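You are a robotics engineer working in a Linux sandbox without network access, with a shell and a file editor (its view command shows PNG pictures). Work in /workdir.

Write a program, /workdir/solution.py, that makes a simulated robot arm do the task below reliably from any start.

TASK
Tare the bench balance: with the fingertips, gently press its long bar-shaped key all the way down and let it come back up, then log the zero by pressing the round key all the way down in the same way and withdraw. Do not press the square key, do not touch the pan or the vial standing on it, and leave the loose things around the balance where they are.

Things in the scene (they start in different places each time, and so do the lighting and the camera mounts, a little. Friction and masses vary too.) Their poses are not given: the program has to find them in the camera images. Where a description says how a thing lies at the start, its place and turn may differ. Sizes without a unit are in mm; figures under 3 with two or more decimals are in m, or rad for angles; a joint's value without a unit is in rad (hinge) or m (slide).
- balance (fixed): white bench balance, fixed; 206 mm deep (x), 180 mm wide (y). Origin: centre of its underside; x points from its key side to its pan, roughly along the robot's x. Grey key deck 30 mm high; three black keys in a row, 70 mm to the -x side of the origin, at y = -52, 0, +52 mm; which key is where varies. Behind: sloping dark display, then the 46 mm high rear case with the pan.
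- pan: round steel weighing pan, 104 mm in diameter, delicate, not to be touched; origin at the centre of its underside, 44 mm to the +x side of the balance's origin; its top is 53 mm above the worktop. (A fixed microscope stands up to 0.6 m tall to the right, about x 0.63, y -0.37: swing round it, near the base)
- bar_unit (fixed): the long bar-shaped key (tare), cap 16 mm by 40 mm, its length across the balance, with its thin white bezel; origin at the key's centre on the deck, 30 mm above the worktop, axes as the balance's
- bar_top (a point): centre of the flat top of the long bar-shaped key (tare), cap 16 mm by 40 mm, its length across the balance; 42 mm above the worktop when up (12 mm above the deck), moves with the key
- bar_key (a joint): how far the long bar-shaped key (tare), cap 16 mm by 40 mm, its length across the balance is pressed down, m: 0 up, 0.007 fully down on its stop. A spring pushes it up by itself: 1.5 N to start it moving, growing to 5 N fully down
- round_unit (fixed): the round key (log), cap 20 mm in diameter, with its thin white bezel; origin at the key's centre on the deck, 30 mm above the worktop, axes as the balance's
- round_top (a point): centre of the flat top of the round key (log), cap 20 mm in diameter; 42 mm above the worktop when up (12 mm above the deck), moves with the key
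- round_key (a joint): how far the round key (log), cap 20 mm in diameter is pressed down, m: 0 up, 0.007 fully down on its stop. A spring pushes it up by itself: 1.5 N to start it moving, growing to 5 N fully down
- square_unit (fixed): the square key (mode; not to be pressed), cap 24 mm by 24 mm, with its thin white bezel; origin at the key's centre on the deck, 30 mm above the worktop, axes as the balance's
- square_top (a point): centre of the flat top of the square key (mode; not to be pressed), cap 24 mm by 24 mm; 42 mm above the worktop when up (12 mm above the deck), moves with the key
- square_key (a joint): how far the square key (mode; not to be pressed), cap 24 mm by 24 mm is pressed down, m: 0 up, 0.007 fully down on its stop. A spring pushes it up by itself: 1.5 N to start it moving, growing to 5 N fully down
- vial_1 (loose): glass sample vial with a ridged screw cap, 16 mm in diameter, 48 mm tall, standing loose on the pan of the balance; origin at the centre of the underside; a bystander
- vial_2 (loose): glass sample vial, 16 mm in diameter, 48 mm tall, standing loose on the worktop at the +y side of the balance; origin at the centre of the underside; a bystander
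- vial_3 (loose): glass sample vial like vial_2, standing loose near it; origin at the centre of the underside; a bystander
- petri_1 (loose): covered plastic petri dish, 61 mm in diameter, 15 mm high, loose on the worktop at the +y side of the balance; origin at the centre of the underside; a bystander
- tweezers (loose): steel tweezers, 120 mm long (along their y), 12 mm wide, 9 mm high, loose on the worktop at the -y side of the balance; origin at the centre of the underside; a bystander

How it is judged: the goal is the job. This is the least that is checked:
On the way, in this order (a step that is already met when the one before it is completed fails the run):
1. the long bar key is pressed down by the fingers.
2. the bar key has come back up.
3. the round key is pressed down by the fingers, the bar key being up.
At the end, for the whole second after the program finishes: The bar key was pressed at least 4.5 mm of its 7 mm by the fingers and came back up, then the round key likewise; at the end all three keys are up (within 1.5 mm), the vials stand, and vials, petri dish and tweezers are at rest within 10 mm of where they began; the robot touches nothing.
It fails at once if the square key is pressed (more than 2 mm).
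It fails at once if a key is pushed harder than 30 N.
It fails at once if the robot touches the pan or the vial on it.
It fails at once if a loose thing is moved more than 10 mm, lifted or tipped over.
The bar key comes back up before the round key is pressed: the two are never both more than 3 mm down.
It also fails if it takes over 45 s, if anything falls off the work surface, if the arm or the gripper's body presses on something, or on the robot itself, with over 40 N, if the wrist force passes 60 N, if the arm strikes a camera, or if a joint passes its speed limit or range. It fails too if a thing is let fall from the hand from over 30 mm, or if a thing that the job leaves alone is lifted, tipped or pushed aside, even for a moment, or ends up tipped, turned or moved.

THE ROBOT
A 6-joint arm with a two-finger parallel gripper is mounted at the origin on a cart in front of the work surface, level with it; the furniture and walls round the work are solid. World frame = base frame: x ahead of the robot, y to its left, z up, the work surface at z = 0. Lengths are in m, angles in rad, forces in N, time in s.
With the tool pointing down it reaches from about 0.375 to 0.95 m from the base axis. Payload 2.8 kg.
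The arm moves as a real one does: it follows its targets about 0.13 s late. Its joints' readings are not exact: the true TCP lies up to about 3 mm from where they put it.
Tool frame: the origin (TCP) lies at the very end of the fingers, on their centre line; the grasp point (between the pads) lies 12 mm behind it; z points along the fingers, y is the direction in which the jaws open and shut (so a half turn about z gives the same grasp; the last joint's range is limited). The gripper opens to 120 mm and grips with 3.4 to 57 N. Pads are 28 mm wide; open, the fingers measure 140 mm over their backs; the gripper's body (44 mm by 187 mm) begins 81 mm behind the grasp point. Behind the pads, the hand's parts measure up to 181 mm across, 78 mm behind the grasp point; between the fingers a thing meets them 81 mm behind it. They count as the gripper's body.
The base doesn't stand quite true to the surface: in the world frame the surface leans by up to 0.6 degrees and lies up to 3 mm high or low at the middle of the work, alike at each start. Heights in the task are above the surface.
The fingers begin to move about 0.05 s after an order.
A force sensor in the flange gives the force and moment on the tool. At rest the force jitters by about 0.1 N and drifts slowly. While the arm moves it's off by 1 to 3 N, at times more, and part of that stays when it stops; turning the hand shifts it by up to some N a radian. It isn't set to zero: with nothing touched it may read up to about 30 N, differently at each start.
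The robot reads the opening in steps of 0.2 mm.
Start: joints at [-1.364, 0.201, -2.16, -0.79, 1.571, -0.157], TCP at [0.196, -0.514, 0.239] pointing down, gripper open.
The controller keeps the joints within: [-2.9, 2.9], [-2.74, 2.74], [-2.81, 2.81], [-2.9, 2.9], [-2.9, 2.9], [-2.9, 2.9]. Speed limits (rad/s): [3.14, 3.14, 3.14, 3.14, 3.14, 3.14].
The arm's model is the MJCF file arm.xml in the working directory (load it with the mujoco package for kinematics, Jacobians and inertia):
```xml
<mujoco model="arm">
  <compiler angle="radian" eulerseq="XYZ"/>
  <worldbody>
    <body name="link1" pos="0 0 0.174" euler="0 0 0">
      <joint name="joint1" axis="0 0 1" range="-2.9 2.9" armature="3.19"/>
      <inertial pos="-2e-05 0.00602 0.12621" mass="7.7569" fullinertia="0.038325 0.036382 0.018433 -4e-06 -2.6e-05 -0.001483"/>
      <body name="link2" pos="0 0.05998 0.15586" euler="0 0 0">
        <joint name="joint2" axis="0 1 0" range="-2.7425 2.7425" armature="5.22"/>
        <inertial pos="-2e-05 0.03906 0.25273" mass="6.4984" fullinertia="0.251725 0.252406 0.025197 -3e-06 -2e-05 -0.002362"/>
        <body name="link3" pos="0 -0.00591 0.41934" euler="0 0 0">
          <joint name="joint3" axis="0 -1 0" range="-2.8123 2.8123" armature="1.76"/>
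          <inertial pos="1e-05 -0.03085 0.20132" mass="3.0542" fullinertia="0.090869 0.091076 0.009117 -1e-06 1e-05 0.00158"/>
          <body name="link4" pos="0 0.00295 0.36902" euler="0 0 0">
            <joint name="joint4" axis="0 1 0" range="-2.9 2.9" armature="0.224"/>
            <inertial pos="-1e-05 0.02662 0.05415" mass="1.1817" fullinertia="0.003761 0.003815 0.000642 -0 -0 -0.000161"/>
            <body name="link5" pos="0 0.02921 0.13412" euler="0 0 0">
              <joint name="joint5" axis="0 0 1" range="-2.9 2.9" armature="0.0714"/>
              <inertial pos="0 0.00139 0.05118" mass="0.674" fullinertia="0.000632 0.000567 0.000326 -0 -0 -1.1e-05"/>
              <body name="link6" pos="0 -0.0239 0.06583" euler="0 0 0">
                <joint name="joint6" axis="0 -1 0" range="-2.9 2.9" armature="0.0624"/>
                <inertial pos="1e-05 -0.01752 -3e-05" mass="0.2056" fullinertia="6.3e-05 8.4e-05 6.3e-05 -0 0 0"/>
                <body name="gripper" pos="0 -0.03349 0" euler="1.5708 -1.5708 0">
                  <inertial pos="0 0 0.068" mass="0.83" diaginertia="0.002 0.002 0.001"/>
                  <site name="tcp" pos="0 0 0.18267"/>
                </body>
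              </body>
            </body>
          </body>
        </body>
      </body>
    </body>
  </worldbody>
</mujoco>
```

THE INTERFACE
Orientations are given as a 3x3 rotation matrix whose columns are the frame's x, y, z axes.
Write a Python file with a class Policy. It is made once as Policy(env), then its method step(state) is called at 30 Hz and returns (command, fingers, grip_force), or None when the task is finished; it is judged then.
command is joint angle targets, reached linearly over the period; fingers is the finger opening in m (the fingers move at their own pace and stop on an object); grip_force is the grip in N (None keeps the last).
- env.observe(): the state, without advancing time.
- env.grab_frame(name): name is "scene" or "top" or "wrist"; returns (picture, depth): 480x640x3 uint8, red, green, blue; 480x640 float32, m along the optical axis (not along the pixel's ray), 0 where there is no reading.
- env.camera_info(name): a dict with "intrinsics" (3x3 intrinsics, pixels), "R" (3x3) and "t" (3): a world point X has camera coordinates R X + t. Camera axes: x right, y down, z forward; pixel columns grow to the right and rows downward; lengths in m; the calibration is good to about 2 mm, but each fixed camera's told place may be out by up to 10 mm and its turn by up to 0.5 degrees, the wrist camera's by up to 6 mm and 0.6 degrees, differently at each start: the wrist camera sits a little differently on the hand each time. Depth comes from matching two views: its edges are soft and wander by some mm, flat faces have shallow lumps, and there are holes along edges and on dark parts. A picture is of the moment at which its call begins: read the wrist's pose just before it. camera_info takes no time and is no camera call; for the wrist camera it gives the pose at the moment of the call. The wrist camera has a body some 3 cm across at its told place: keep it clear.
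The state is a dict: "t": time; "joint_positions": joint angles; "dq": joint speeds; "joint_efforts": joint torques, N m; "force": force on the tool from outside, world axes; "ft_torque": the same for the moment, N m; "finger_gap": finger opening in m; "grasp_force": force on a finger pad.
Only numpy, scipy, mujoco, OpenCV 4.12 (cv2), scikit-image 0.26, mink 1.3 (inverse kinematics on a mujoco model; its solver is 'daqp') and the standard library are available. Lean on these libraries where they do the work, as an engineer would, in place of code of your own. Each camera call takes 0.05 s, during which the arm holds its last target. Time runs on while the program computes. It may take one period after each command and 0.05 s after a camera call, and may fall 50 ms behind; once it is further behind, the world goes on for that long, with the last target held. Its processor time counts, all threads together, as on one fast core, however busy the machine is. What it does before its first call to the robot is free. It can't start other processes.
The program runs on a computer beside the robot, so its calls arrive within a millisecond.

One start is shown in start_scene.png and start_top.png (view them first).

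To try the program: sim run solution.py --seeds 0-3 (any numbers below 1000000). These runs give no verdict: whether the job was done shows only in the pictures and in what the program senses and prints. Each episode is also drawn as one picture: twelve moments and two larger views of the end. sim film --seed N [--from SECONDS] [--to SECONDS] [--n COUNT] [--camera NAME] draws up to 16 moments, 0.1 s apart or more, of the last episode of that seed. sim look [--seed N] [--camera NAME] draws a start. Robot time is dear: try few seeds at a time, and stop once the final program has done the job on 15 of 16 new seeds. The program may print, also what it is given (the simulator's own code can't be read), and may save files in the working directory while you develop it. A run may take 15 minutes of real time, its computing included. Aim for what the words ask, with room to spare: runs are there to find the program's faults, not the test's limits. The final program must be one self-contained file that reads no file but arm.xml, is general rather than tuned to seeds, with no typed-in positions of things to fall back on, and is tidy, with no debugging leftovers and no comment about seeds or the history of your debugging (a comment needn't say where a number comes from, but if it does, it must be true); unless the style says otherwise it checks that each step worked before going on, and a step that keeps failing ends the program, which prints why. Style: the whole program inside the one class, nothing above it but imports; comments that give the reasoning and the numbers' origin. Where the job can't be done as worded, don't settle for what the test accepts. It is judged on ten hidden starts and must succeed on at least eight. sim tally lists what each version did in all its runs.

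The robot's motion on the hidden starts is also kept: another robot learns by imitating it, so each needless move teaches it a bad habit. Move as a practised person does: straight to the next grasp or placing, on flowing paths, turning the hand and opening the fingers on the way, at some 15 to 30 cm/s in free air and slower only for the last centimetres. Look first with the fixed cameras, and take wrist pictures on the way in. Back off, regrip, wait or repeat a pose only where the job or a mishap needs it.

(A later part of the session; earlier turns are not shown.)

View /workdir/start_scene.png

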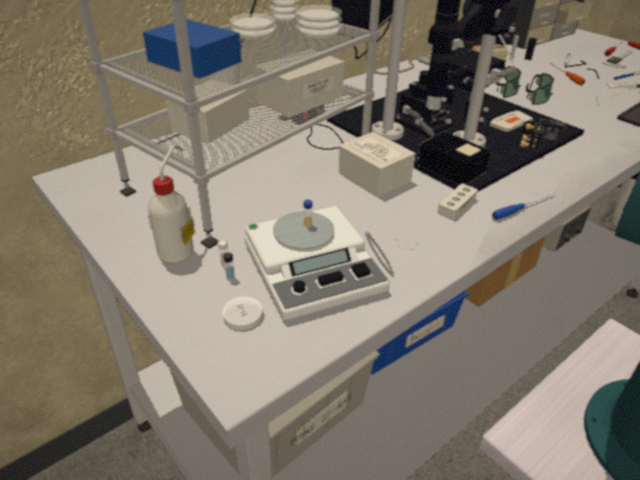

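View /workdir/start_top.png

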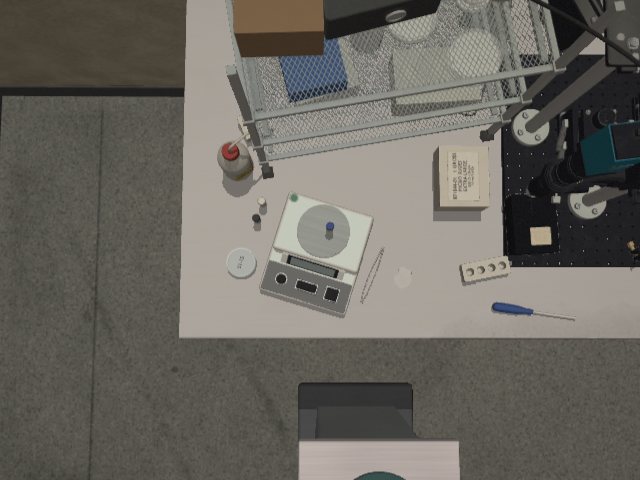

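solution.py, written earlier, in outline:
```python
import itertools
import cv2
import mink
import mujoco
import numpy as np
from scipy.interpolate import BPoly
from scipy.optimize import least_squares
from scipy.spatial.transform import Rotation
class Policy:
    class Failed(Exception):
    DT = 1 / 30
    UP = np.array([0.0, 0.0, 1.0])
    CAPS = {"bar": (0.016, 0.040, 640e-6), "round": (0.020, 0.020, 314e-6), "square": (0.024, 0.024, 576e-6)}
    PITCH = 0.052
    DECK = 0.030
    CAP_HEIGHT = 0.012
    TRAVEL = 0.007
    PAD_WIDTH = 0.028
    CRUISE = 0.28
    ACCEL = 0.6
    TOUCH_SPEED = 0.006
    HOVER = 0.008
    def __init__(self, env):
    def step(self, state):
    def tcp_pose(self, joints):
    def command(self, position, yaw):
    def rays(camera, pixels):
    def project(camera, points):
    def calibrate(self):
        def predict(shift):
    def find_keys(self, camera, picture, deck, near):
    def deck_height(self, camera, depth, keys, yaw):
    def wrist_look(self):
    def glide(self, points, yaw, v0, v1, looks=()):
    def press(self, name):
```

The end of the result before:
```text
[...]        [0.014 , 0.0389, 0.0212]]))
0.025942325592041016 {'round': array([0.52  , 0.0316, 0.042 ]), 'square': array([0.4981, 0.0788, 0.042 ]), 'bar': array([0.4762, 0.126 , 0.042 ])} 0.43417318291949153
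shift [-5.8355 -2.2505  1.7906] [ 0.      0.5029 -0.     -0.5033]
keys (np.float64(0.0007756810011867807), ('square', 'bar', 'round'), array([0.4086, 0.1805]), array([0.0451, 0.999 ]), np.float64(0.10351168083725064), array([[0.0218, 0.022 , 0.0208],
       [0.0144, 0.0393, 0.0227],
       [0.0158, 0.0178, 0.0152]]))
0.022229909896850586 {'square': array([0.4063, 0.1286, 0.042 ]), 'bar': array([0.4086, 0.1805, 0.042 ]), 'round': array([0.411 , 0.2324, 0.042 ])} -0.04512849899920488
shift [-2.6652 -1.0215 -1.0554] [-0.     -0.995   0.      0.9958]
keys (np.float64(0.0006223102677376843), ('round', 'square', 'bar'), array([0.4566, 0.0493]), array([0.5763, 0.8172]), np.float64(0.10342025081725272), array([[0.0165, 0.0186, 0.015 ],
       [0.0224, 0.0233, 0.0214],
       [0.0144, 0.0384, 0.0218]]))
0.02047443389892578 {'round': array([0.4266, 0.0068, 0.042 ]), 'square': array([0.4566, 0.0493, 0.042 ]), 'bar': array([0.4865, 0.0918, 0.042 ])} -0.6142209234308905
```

```bash
cd /workdir; cat > dev/go.sh <<'E'
cd /workdir; cat solution.py dev/wrap.txt > dev/logged.py; sim run dev/logged.py --seeds $1
E
sh dev/go.sh 0-1; ls pics
```

```text
seed 0: ran (13.65 s)
  peaks (forces smoothed over 0.04 s; joint_speed as a share of its limit): {'wrist_N': 22.25, 'joint_speed': 0.4}
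  printed:
    shift [ 1.797928   -2.5325115   5.08088897] [-7.24037203e-05 -9.90655640e-01  7.24614500e-05  9.91440131e-01]
    keys (np.float64(0.0008868657454685118), ('square', 'bar', 'round'), array([0.44587423, 0.0917974 ]), array([0.36667062, 0.93035082]), np.float64(0.10440620694891213), array([[0.02256371, 0.02364717, 0.02120281],
           [0.01545458, 0.03868666, 0.02154144],
           [0.01650896, 0.01762451, 0.01434093]]))
    deck 0.029880353491041817
    keys (np.float64(0.0005429084803612914), ('square', 'bar', 'round'), array([0.4387558 , 0.09442716]), array([0.34751548, 0.93767425]), np.float64(0.10447926391867864), array([[0.025368  , 0.02485518, 0.02381765],
           [0.01692819, 0.04193435, 0.02512148],
           [0.02025826, 0.02272859, 0.01816473]]))
    deck 0.029303201620733632
    keys (np.float64(0.0007993604380704146), ('square', 'bar', 'round'), array([0.43859764, 0.09398997]), array([0.34945504, 0.93695313]), np.float64(0.10446138148576191), array([[0.02547702, 0.02267456, 0.02298904],
           [0.01704392, 0.04058551, 0.02473184],
           [0.01977143, 0.02133462, 0.017621  ]]))
    deck 0.029112575222876413
    deck 0.02905757070245124
    keys (np.float64(0.0007380262675494938), ('square', 'bar', 'round'), array([0.43899332, 0.09297514]), array([0.33492732, 0.94224396]), np.float64(0.10459329057503272), array([[0.02468717, 0.02310279, 0.02188839],
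           [0.01690316, 0.03782496, 0.02415983],
           [0.02018633, 0.02031434, 0.01735534]]))
    deck 0.027927079349009176
    keys (np.float64(0.0011481419438785143), ('square', 'bar', 'round'), array([0.43868059, 0.09295461]), array([0.34947331, 0.93694632]), np.float64(0.10384648715048132), array([[0.02456647, 0.02650324, 0.02439941],
           [0.01660571, 0.04056494, 0.0245141 ],
           [0.02005739, 0.01798507, 0.01650222]]))
    /workdir/dev/log/1799217625_4684.pkl
seed 1: ran (13.75 s)
  peaks (forces smoothed over 0.04 s; joint_speed as a share of its limit): {'wrist_N': 21.36, 'joint_speed': 0.32}
  printed:
    shift [0.66069878 3.22968764 4.77636428] [-3.10766386e-05 -4.92073375e-01  3.10957906e-05  4.92463430e-01]
    keys (np.float64(0.0007831783012678909), ('round', 'square', 'bar'), array([0.49810348, 0.07871155]), array([-0.42096069,  0.90707888]), np.float64(0.10385908481495894), array([[0.0164749 , 0.01735004, 0.01466782],
           [0.02246467, 0.0234453 , 0.02128814],
           [0.0139913 , 0.03885677, 0.0212125 ]]))
    deck 0.028482262303142936
    keys (np.float64(0.0009232423831054035), ('round', 'square', 'bar'), array([0.50216954, 0.06803145]), array([-0.42592016,  0.90476075]), np.float64(0.10390508645698322), array([[0.01750894, 0.01744735, 0.01521866],
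           [0.02330755, 0.02368499, 0.02246958],
           [0.01509772, 0.04059146, 0.02348555]]))
    deck 0.02830155633678677
    keys (np.float64(0.0006168163870790148), ('round', 'square', 'bar'), array([0.50236162, 0.06743084]), array([-0.42594901,  0.90474717]), np.float64(0.10380689586196994), array([[0.01638309, 0.01838037, 0.0157163 ],
           [0.02222698, 0.02198237, 0.02146004],
           [0.01427917, 0.03910566, 0.0223566 ]]))
    deck 0.028376366069285175
    keys (np.float64(0.0008077562941243188), ('round', 'square', 'bar'), array([0.50248544, 0.06716504]), array([-0.42609637,  0.90467778]), np.float64(0.10378813127718006), array([[0.01759988, 0.0203343 , 0.0166604 ],
           [0.02267245, 0.02376797, 0.02242577],
           [0.01433877, 0.03759865, 0.02277684]]))
    deck 0.02820007675101832
    keys (np.float64(0.003354330950922151), ('round', 'square', 'bar'), array([0.5027554 , 0.06889046]), array([-0.40002427,  0.91650455]), np.float64(0.10912975526103451), array([[0.01884872, 0.0214085 , 0.01749751],
           [0.02482996, 0.02527478, 0.02367842],
           [0.01592521, 0.03780445, 0.01334661]]))
    deck 0.028625244446391668
    /workdir/dev/log/1799217625_1263.pkl
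seed 0 drawn, picture: /workdir/pics/film_8_0.png
seed 1 drawn, picture: /workdir/pics/film_8_1.png
2 run
film_8_0.png
film_8_1.png
```

```bash
cd /workdir; python -c "import matplotlib" ; cat > dev/pl.py <<'E'
import sys,pickle,glob,numpy as np,cv2
sys.path.insert(0,'.');from solution import Policy
np.set_printoptions(precision=2,suppress=True,linewidth=200)
p=Policy(None)
L=pickle.load(open(sys.argv[1],'rb'));t0,t1=map(float,sys.argv[2:4]);k=int(sys.argv[4]) if len(sys.argv)>4 else 1
prev=None;f0=L['steps'][0][0]['force']
for i,(st,r,pos) in enumerate(L['steps']):
    x,_=p.tcp_pose(st['joint_positions'])
    v=0 if prev is None else np.linalg.norm(x-prev[0])/(st['t']-prev[1]);prev=x,st['t']
    if t0<=st['t']<=t1 and i%k==0:print('%.3f'%st['t'],pos*1e3,x*1e3,'v %.0f'%(v*1e3),st['force']-f0,'%.1f'%(st['finger_gap']*1e3))
ims=[f[3][...,::-1] for f in L['frames'] if f[0]=='wrist'][1:]
while len(ims)%3:ims.append(ims[0]*0)
cv2.imwrite('dev/w.png',np.vstack([np.hstack(ims[i:i+3]) for i in range(0,len(ims),3)]))
E
python dev/pl.py dev/log/1799217625_4684.pkl 0 4.5 3;python dev/pl.py dev/log/1799217625_4684.pkl 4.5 8.3
```

View /workdir/pics/film_8_0.png

View /workdir/dev/w.png

```text
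0.000 [ 198.8  -507.86  237.44] [ 195.5  -512.77  237.44] v 0 [0. 0. 0.] 120.1
0.200 [ 204.66 -499.06  237.44] [ 195.52 -512.6   238.07] v 16 [-1.96 -0.5  -1.34] 113.9
0.300 [ 213.93 -484.96  237.43] [ 200.75 -506.84  240.11] v 110 [-1.14 -0.98  0.93] 89.1
0.400 [ 226.39 -465.62  237.42] [ 208.7  -493.02  238.38] v 177 [-1.31 -0.47  0.18] 60.9
0.500 [ 241.06 -442.23  237.39] [ 220.2  -475.59  238.17] v 229 [-0.83 -0.68  0.19] 32.3
0.600 [ 255.61 -418.31  237.31] [ 234.13 -453.88  238.18] v 270 [-1.63 -0.61 -0.01] 6.6
0.700 [ 269.82 -394.19  237.19] [ 248.81 -430.37  238.35] v 280 [-1.95 -0.21 -0.12] 0.8
0.800 [ 283.67 -369.86  236.99] [ 263.24 -406.38  238.41] v 280 [-1.93  0.21 -0.57] 0.4
0.900 [ 297.16 -345.32  236.69] [ 277.3  -382.17  238.37] v 280 [-2.1  -0.5  -0.28] 0.4
1.000 [ 310.27 -320.58  236.28] [ 290.99 -357.76  238.22] v 280 [-1.98  0.12 -0.86] 0.4
1.100 [ 322.98 -295.64  235.71] [ 304.31 -333.14  237.95] v 280 [-2.23 -0.01 -0.5 ] 0.4
1.200 [ 335.27 -270.5   234.96] [ 317.23 -308.32  237.53] v 280 [-1.75  0.72 -0.67] 0.4
1.300 [ 347.13 -245.15  233.97] [ 329.75 -283.29  236.94] v 280 [-4.04 -0.27 -0.34] 0.4
1.400 [ 358.53 -219.61  232.69] [ 341.85 -258.06  236.14] v 280 [-3.33  1.11 -0.57] 0.4
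1.500 [ 369.46 -193.88  231.06] [ 353.51 -232.63  235.06] v 280 [-3.54  0.69 -0.23] 0.4
1.600 [ 379.87 -167.97  228.99] [ 364.71 -207.02  233.67] v 280 [-3.95  0.56 -0.18] 0.4
1.700 [ 389.75 -141.9   226.38] [ 375.42 -181.21  231.88] v 280 [-4.31 -0.69 -0.31] 0.4
1.800 [ 399.05 -115.7   223.09] [ 385.79 -155.35  230.97] v 279 [-5.13 -0.45 -0.62] 0.4
1.900 [407.73 -89.41 218.95] [ 396.19 -129.63  230.16] v 277 [-4.33 -1.31  0.18] 0.4
2.000 [415.75 -63.1  213.72] [ 405.15 -103.25  226.52] v 280 [-5.31 -1.19  0.02] 0.4
2.100 [423.02 -36.89 207.09] [413.69 -76.92 221.98] v 281 [-5.64 -1.21  0.54] 0.4
2.250 [432.36   1.71 193.5 ] [423.9  -38.31 212.21] v 269 [-4.49  1.69  0.05] 0.4
2.350 [437.36  26.28 181.09] [431.31 -14.06 205.47] v 331 [-4.04 -0.42  1.4 ] 0.4
2.500 [442.68  58.98 155.51] [437.06  25.   185.33] v 274 [-4.81  1.63 -0.6 ] 0.4
2.600 [445.23  81.66 121.03] [443.9   46.23 172.99] v 315 [-3.51 -0.64  2.6 ] 0.4
2.800 [445.81  90.14  90.38] [448.55  78.87 130.13] v 265 [-1.96 -1.24 -1.94] 0.4
2.900 [445.87  91.53  76.69] [451.15  87.34 109.29] v 225 [-0.36 -1.25  3.11] 0.4
3.000 [445.87  91.78  69.2 ] [446.19  91.07  86.51] v 163 [-6.19 -1.94 -1.63] 0.4
3.100 [445.87  91.8   67.  ] [445.35  92.03  75.3 ] v 114 [-6.35 -0.32 -1.14] 0.4
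3.200 [445.81  91.81  70.  ] [445.78  92.09  70.75] v 35 [-6.04 -1.4   0.03] 0.4
3.300 [442.66  92.35  73.6 ] [445.62  92.1   70.05] v 24 [-6.03 -1.27  0.13] 0.4
3.400 [439.72  92.85  60.58] [447.28  92.28  73.91] v 78 [-7.04 -1.44  2.2 ] 0.4
3.500 [439.04  92.97  51.84] [447.15  92.93  70.5 ] v 82 [-5.72 -0.6   0.88] 0.4
3.600 [438.99  92.98  49.06] [443.84  92.99  59.16] v 109 [-6.84 -1.44 -1.51] 0.4
3.700 [438.99  92.98  49.06] [442.47  92.98  52.61] v 50 [-6.22 -1.42 -0.61] 0.4
3.800 [438.99  92.98  49.06] [441.55  93.    50.89] v 15 [-6.04 -1.6  -0.07] 0.4
3.900 [438.99  92.98  49.06] [440.79  92.98  50.44] v 7 [-5.94 -1.84 -0.23] 0.4
4.000 [438.99  92.98  48.66] [440.17  92.97  50.02] v 7 [-6.53 -1.04 -0.06] 0.4
4.100 [438.99  92.98  48.06] [439.79  92.97  49.54] v 7 [-6.07 -1.41  0.05] 0.4
4.200 [438.99  92.98  47.46] [439.43  92.96  48.68] v 9 [-5.97 -1.18  0.22] 0.4
4.300 [438.99  92.98  46.86] [439.17  92.96  47.88] v 8 [-5.69 -1.4  -0.1 ] 0.4
4.400 [438.99  92.98  46.26] [438.97  92.96  47.15] v 7 [-6.45 -1.36 -0.15] 0.4
4.500 [438.99  92.98  45.66] [438.8   92.95  46.48] v 7 [-5.78 -1.49  0.07] 0.4
4.500 [438.99  92.98  45.66] [438.8   92.95  46.48] v 7 [-5.78 -1.49  0.07] 0.4
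4.533 [438.99  92.98  45.46] [438.74  92.95  46.26] v 7 [-6.05 -1.31 -0.18] 0.4
4.567 [438.99  92.98  45.26] [438.68  92.95  46.04] v 7 [-5.83 -1.51  0.01] 0.4
4.600 [438.99  92.98  45.06] [438.63  92.95  45.83] v 7 [-5.89 -1.28  0.06] 0.4
4.633 [438.99  92.98  44.86] [438.57  92.95  45.61] v 7 [-6.09 -1.22  0.1 ] 0.4
4.667 [438.99  92.98  44.66] [438.51  92.95  45.39] v 7 [-6.26 -1.77 -0.31] 0.4
4.700 [438.99  92.98  44.46] [438.46  92.95  45.18] v 7 [-6.32 -1.26  0.23] 0.4
4.733 [438.99  92.98  44.26] [438.4   92.95  44.96] v 7 [-6.02 -1.59  0.15] 0.4
4.767 [438.99  92.98  44.06] [438.34  92.95  44.75] v 7 [-6.32 -1.67 -0.14] 0.4
4.800 [438.99  92.98  43.86] [438.29  92.94  44.53] v 7 [-6.09 -1.34 -0.22] 0.4
4.833 [438.99  92.98  43.66] [438.23  92.94  44.31] v 7 [-6.14 -1.52 -0.01] 0.4
4.867 [438.99  92.98  43.46] [438.17  92.94  44.1 ] v 7 [-6.22 -1.65  0.12] 0.4
4.900 [438.99  92.98  43.26] [438.12  92.94  43.88] v 7 [-6.   -1.33 -0.13] 0.4
4.933 [438.99  92.98  43.06] [438.06  92.94  43.67] v 7 [-5.91 -1.04 -0.07] 0.4
4.967 [438.99  92.98  42.86] [438.07  92.94  43.55] v 3 [-6.4  -1.34  1.05] 0.4
5.000 [438.99  92.98  42.66] [438.08  92.94  43.41] v 4 [-6.83 -1.41  1.44] 0.4
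5.033 [438.99  92.98  42.46] [438.08  92.94  43.21] v 6 [-6.53 -1.47  1.48] 0.4
5.067 [438.99  92.98  42.26] [438.08  92.94  43.03] v 5 [-6.32 -1.62  1.47] 0.4
5.100 [438.99  92.98  42.06] [438.07  92.94  42.86] v 5 [-6.32 -1.52  1.53] 0.4
5.133 [438.99  92.98  41.86] [438.07  92.94  42.67] v 6 [-6.29 -1.66  1.69] 0.4
5.167 [438.99  92.98  41.66] [438.06  92.94  42.48] v 6 [-6.19 -2.13  1.94] 0.4
5.200 [438.99  92.98  41.46] [438.06  92.94  42.3 ] v 5 [-5.97 -1.7   1.88] 0.4
5.233 [438.99  92.98  41.26] [438.06  92.94  42.11] v 6 [-5.41 -1.71  2.49] 0.4
5.267 [438.99  92.98  41.06] [438.06  92.94  41.92] v 6 [-5.02 -1.79  2.45] 0.4
5.300 [438.99  92.98  40.86] [438.05  92.95  41.74] v 6 [-4.73 -1.32  2.11] 0.4
5.333 [438.99  92.98  40.66] [438.05  92.95  41.55] v 6 [-4.8  -1.43  2.34] 0.4
5.367 [438.99  92.98  40.46] [438.05  92.94  41.35] v 6 [-4.75 -1.33  2.8 ] 0.4
5.400 [438.99  92.98  40.26] [438.07  92.95  41.07] v 8 [-5.8  -1.16  2.29] 0.4
5.433 [438.99  92.98  40.06] [438.08  92.95  40.79] v 9 [-5.92 -1.52  2.58] 0.4
5.467 [438.99  92.98  39.86] [438.08  92.95  40.54] v 7 [-6.35 -1.45  3.03] 0.4
5.500 [438.99  92.98  39.66] [438.09  92.95  40.31] v 7 [-6.75 -1.71  2.72] 0.4
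5.533 [438.99  92.98  39.46] [438.09  92.94  40.08] v 7 [-6.65 -1.79  2.88] 0.4
5.567 [438.99  92.98  39.26] [438.1   92.95  39.86] v 7 [-7.16 -1.82  3.29] 0.4
5.600 [438.99  92.98  39.06] [438.1   92.95  39.64] v 6 [-7.6  -1.79  3.27] 0.4
5.633 [438.99  92.98  38.86] [438.11  92.95  39.42] v 6 [-7.86 -1.46  3.48] 0.4
5.667 [438.99  92.98  38.66] [438.11  92.95  39.21] v 6 [-7.66 -1.62  3.88] 0.4
5.700 [438.99  92.98  38.46] [438.12  92.95  39.  ] v 6 [-8.28 -1.62  3.54] 0.4
5.733 [438.99  92.98  38.26] [438.12  92.95  38.79] v 6 [-8.01 -1.87  4.34] 0.4
5.767 [438.99  92.98  38.06] [438.13  92.95  38.59] v 6 [-8.48 -1.65  3.71] 0.4
5.800 [438.99  92.98  37.86] [438.13  92.95  38.38] v 6 [-8.88 -1.47  3.81] 0.4
5.833 [438.99  92.98  37.66] [438.14  92.95  38.18] v 6 [-9.06 -1.48  3.83] 0.4
5.867 [438.99  92.98  37.46] [438.14  92.95  37.97] v 6 [-9.18 -1.52  4.35] 0.4
5.900 [438.99  92.98  37.26] [438.14  92.95  37.77] v 6 [-9.55 -1.8   4.44] 0.4
5.933 [438.99  92.98  37.06] [438.15  92.95  37.57] v 6 [-9.55 -1.41  4.25] 0.4
5.967 [438.99  92.98  36.86] [438.15  92.95  37.37] v 6 [-9.93 -1.99  4.81] 0.4
6.000 [438.99  92.98  36.66] [438.16  92.95  37.17] v 6 [-9.84 -1.48  4.79] 0.4
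6.033 [438.99  92.98  36.46] [438.16  92.95  36.97] v 6 [-10.4   -1.49   4.62] 0.4
6.067 [438.99  92.98  36.26] [438.17  92.95  36.77] v 6 [-10.73  -1.39   4.96] 0.4
6.100 [438.99  92.98  36.06] [438.19  92.95  36.6 ] v 5 [-12.22  -1.13   7.09] 0.4
6.133 [438.99  92.98  35.86] [438.19  92.95  36.58] v 1 [-13.28  -1.64   8.31] 0.4
6.167 [438.99  92.98  35.86] [438.21  92.95  36.52] v 2 [-14.95  -1.55  11.6 ] 0.4
6.200 [438.99  92.98  35.86] [438.22  92.95  36.49] v 1 [-15.87  -1.63  13.68] 0.4
6.233 [438.99  92.98  35.86] [438.23  92.95  36.46] v 1 [-17.17  -1.91  15.84] 0.4
6.267 [438.99  92.98  35.86] [438.24  92.95  36.44] v 1 [-17.84  -2.17  16.93] 0.4
6.300 [438.99  92.98  35.86] [438.24  92.95  36.42] v 0 [-18.46  -1.87  17.78] 0.4
6.333 [438.99  92.98  35.86] [438.25  92.95  36.42] v 0 [-18.39  -1.92  17.93] 0.4
6.367 [438.99  92.98  35.86] [438.24  92.95  36.42] v 0 [-18.7   -1.9   18.12] 0.4
6.400 [438.99  92.98  35.86] [438.25  92.95  36.42] v 0 [-18.72  -1.98  18.07] 0.4
6.433 [438.99  92.98  35.86] [438.25  92.95  36.42] v 0 [-18.72  -1.89  18.16] 0.4
6.467 [438.99  92.98  35.86] [438.25  92.95  36.42] v 0 [-18.8   -1.79  18.25] 0.4
6.500 [438.99  92.98  36.86] [438.25  92.95  36.42] v 0 [-18.49  -1.6   18.11] 0.4
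6.533 [438.99  92.98  37.86] [438.24  92.95  36.42] v 0 [-18.59  -1.91  18.25] 0.4
6.567 [438.99  92.98  38.86] [438.25  92.95  36.42] v 0 [-18.65  -2.04  17.85] 0.4
6.600 [438.99  92.98  39.86] [438.25  92.95  36.42] v 0 [-18.59  -1.92  18.15] 0.4
6.633 [438.99  92.98  40.86] [438.25  92.95  36.42] v 0 [-18.72  -1.65  18.15] 0.4
6.667 [438.99  92.98  41.86] [438.23  92.95  36.48] v 2 [-17.33  -1.86  14.15] 0.4
6.700 [438.99  92.98  42.86] [438.29  92.95  36.69] v 6 [-11.75  -1.48   4.02] 0.4
6.733 [438.99  92.98  43.86] [439.02  92.95  37.4 ] v 31 [-10.1   -1.8    3.82] 0.4
6.767 [438.99  92.98  44.86] [439.32  92.94  38.48] v 34 [-10.35  -1.97   3.64] 0.4
6.800 [438.99  92.98  45.86] [439.42  92.95  39.38] v 27 [-10.44  -1.74   3.14] 0.4
6.833 [438.99  92.98  46.86] [439.74  92.96  40.33] v 30 [-9.34 -1.54  2.23] 0.4
6.867 [438.99  92.98  47.86] [440.06  92.95  41.55] v 38 [-8.83 -1.18  2.12] 0.4
6.900 [438.99  92.98  48.86] [440.46  92.99  42.9 ] v 43 [-8.35 -1.86  2.43] 0.4
6.933 [438.99  92.98  49.86] [441.07  93.    44.34] v 47 [-6.21 -1.21 -0.05] 0.4
6.967 [439.    92.98  50.2 ] [441.71  92.95  45.82] v 48 [-6.14 -1.7  -0.34] 0.4
7.000 [439.02  93.05  51.19] [441.96  93.    47.2 ] v 42 [-6.39 -1.17 -0.42] 0.4
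7.033 [439.13  93.36  52.82] [442.25  93.06  48.47] v 39 [-5.91 -2.01 -0.64] 0.4
7.067 [439.43  94.2   54.97] [442.61  93.    49.7 ] v 38 [-5.88 -1.33  0.14] 0.4
7.100 [440.02  95.88  57.37] [442.24  92.94  50.56] v 28 [-5.89 -1.1   0.13] 0.4
7.133 [440.97  98.53  59.7 ] [441.37  93.13  51.25] v 34 [-6.49 -1.43 -0.36] 0.4
7.167 [442.25 102.15  61.71] [440.62  93.58  52.34] v 42 [-6.2  -1.19 -0.23] 0.4
7.200 [443.84 106.62  63.24] [440.4   94.4   54.03] v 57 [-6.4  -1.67 -0.93] 0.4
7.233 [445.71 111.88  64.2 ] [440.48  95.9   56.14] v 78 [-5.39 -1.54 -0.56] 0.4
7.267 [447.83 117.84  64.45] [439.94  98.18  58.12] v 92 [-6.27 -1.81  0.43] 0.4
7.300 [449.93 123.73  63.91] [439.09 101.34  59.51] v 107 [-7.23 -2.78 -0.46] 0.4
7.333 [451.76 128.89  62.72] [439.59 105.33  60.78] v 127 [-7.11 -2.38 -0.65] 0.4
7.367 [453.32 133.27  60.99] [441.5  109.98  62.15] v 156 [-6.31 -2.    0.35] 0.4
7.400 [454.55 136.75  58.84] [443.94 115.29  63.12] v 178 [-6.35 -1.7   1.45] 0.4
7.433 [455.45 139.27  56.43] [446.23 120.72  63.34] v 177 [-5.88 -0.96  0.07] 0.4
7.467 [456.01 140.85  54.  ] [448.4  125.68  63.57] v 162 [-6.74 -1.02 -0.79] 0.4
7.500 [456.29 141.63  51.88] [451.3  130.5   64.08] v 169 [-6.33 -0.91  1.48] 0.4
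7.533 [456.39 141.91  50.29] [453.87 134.62  63.19] v 148 [-4.85  0.18  1.6 ] 0.4
7.567 [456.41 141.97  49.35] [454.62 137.34  60.5 ] v 116 [-5.13 -0.74  0.49] 0.4
7.600 [456.41 141.97  49.06] [454.17 139.26  56.99] v 121 [-5.59 -0.8  -0.29] 0.4
7.633 [456.41 141.97  49.06] [453.39 140.46  53.56] v 112 [-6.47 -0.72 -1.06] 0.4
7.667 [456.41 141.97  49.06] [453.03 141.    51.04] v 78 [-6.64 -0.85 -1.54] 0.4
7.700 [456.41 141.97  49.06] [453.19 141.27  49.52] v 46 [-6.25 -1.17 -0.9 ] 0.4
7.733 [456.41 141.97  49.06] [453.6  141.43  48.78] v 26 [-6.13 -0.86 -0.4 ] 0.4
7.767 [456.41 141.97  49.06] [454.07 141.5   48.51] v 16 [-5.97 -1.2  -0.24] 0.4
7.800 [456.41 141.97  49.06] [454.53 141.52  48.5 ] v 14 [-5.84 -1.08 -0.13] 0.4
7.833 [456.41 141.97  49.06] [454.93 141.59  48.61] v 13 [-6.17 -1.35  0.26] 0.4
7.867 [456.41 141.97  49.06] [455.25 141.65  48.76] v 11 [-5.96 -1.4   0.24] 0.4
7.900 [456.41 141.97  49.06] [455.51 141.67  48.88] v 8 [-6.14 -1.12  0.06] 0.4
7.933 [456.41 141.97  49.06] [455.7  141.68  48.96] v 6 [-5.8  -1.17 -0.16] 0.4
7.967 [456.41 141.97  48.86] [455.84 141.71  49.02] v 5 [-6.26 -1.55 -0.12] 0.4
8.000 [456.41 141.97  48.66] [455.95 141.73  49.05] v 3 [-6.26 -1.35  0.03] 0.4
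8.033 [456.41 141.97  48.46] [456.05 141.73  49.07] v 3 [-6.32 -1.67 -0.09] 0.4
8.067 [456.41 141.97  48.26] [456.16 141.75  49.05] v 3 [-6.21 -1.32  0.11] 0.4
8.100 [456.41 141.97  48.06] [456.24 141.77  48.96] v 4 [-5.78 -0.93  0.25] 0.4
8.133 [456.41 141.97  47.86] [456.28 141.76  48.78] v 5 [-5.96 -1.46 -0.31] 0.4
8.167 [456.41 141.97  47.66] [456.29 141.76  48.57] v 6 [-6.33 -1.38  0.03] 0.4
8.200 [456.41 141.97  47.46] [456.29 141.77  48.34] v 7 [-6.13 -1.45  0.01] 0.4
8.233 [456.41 141.97  47.26] [456.3  141.77  48.12] v 7 [-6.16 -1.47  0.35] 0.4
8.267 [456.41 141.97  47.06] [456.31 141.76  47.91] v 7 [-6.35 -1.27  0.12] 0.4
8.300 [456.41 141.97  46.86] [456.33 141.77  47.69] v 6 [-6.07 -1.48  0.05] 0.4
Traceback (most recent call last):
  File "<string>", line 1, in <module>
    import matplotlib
ModuleNotFoundError: No module named 'matplotlib'
```

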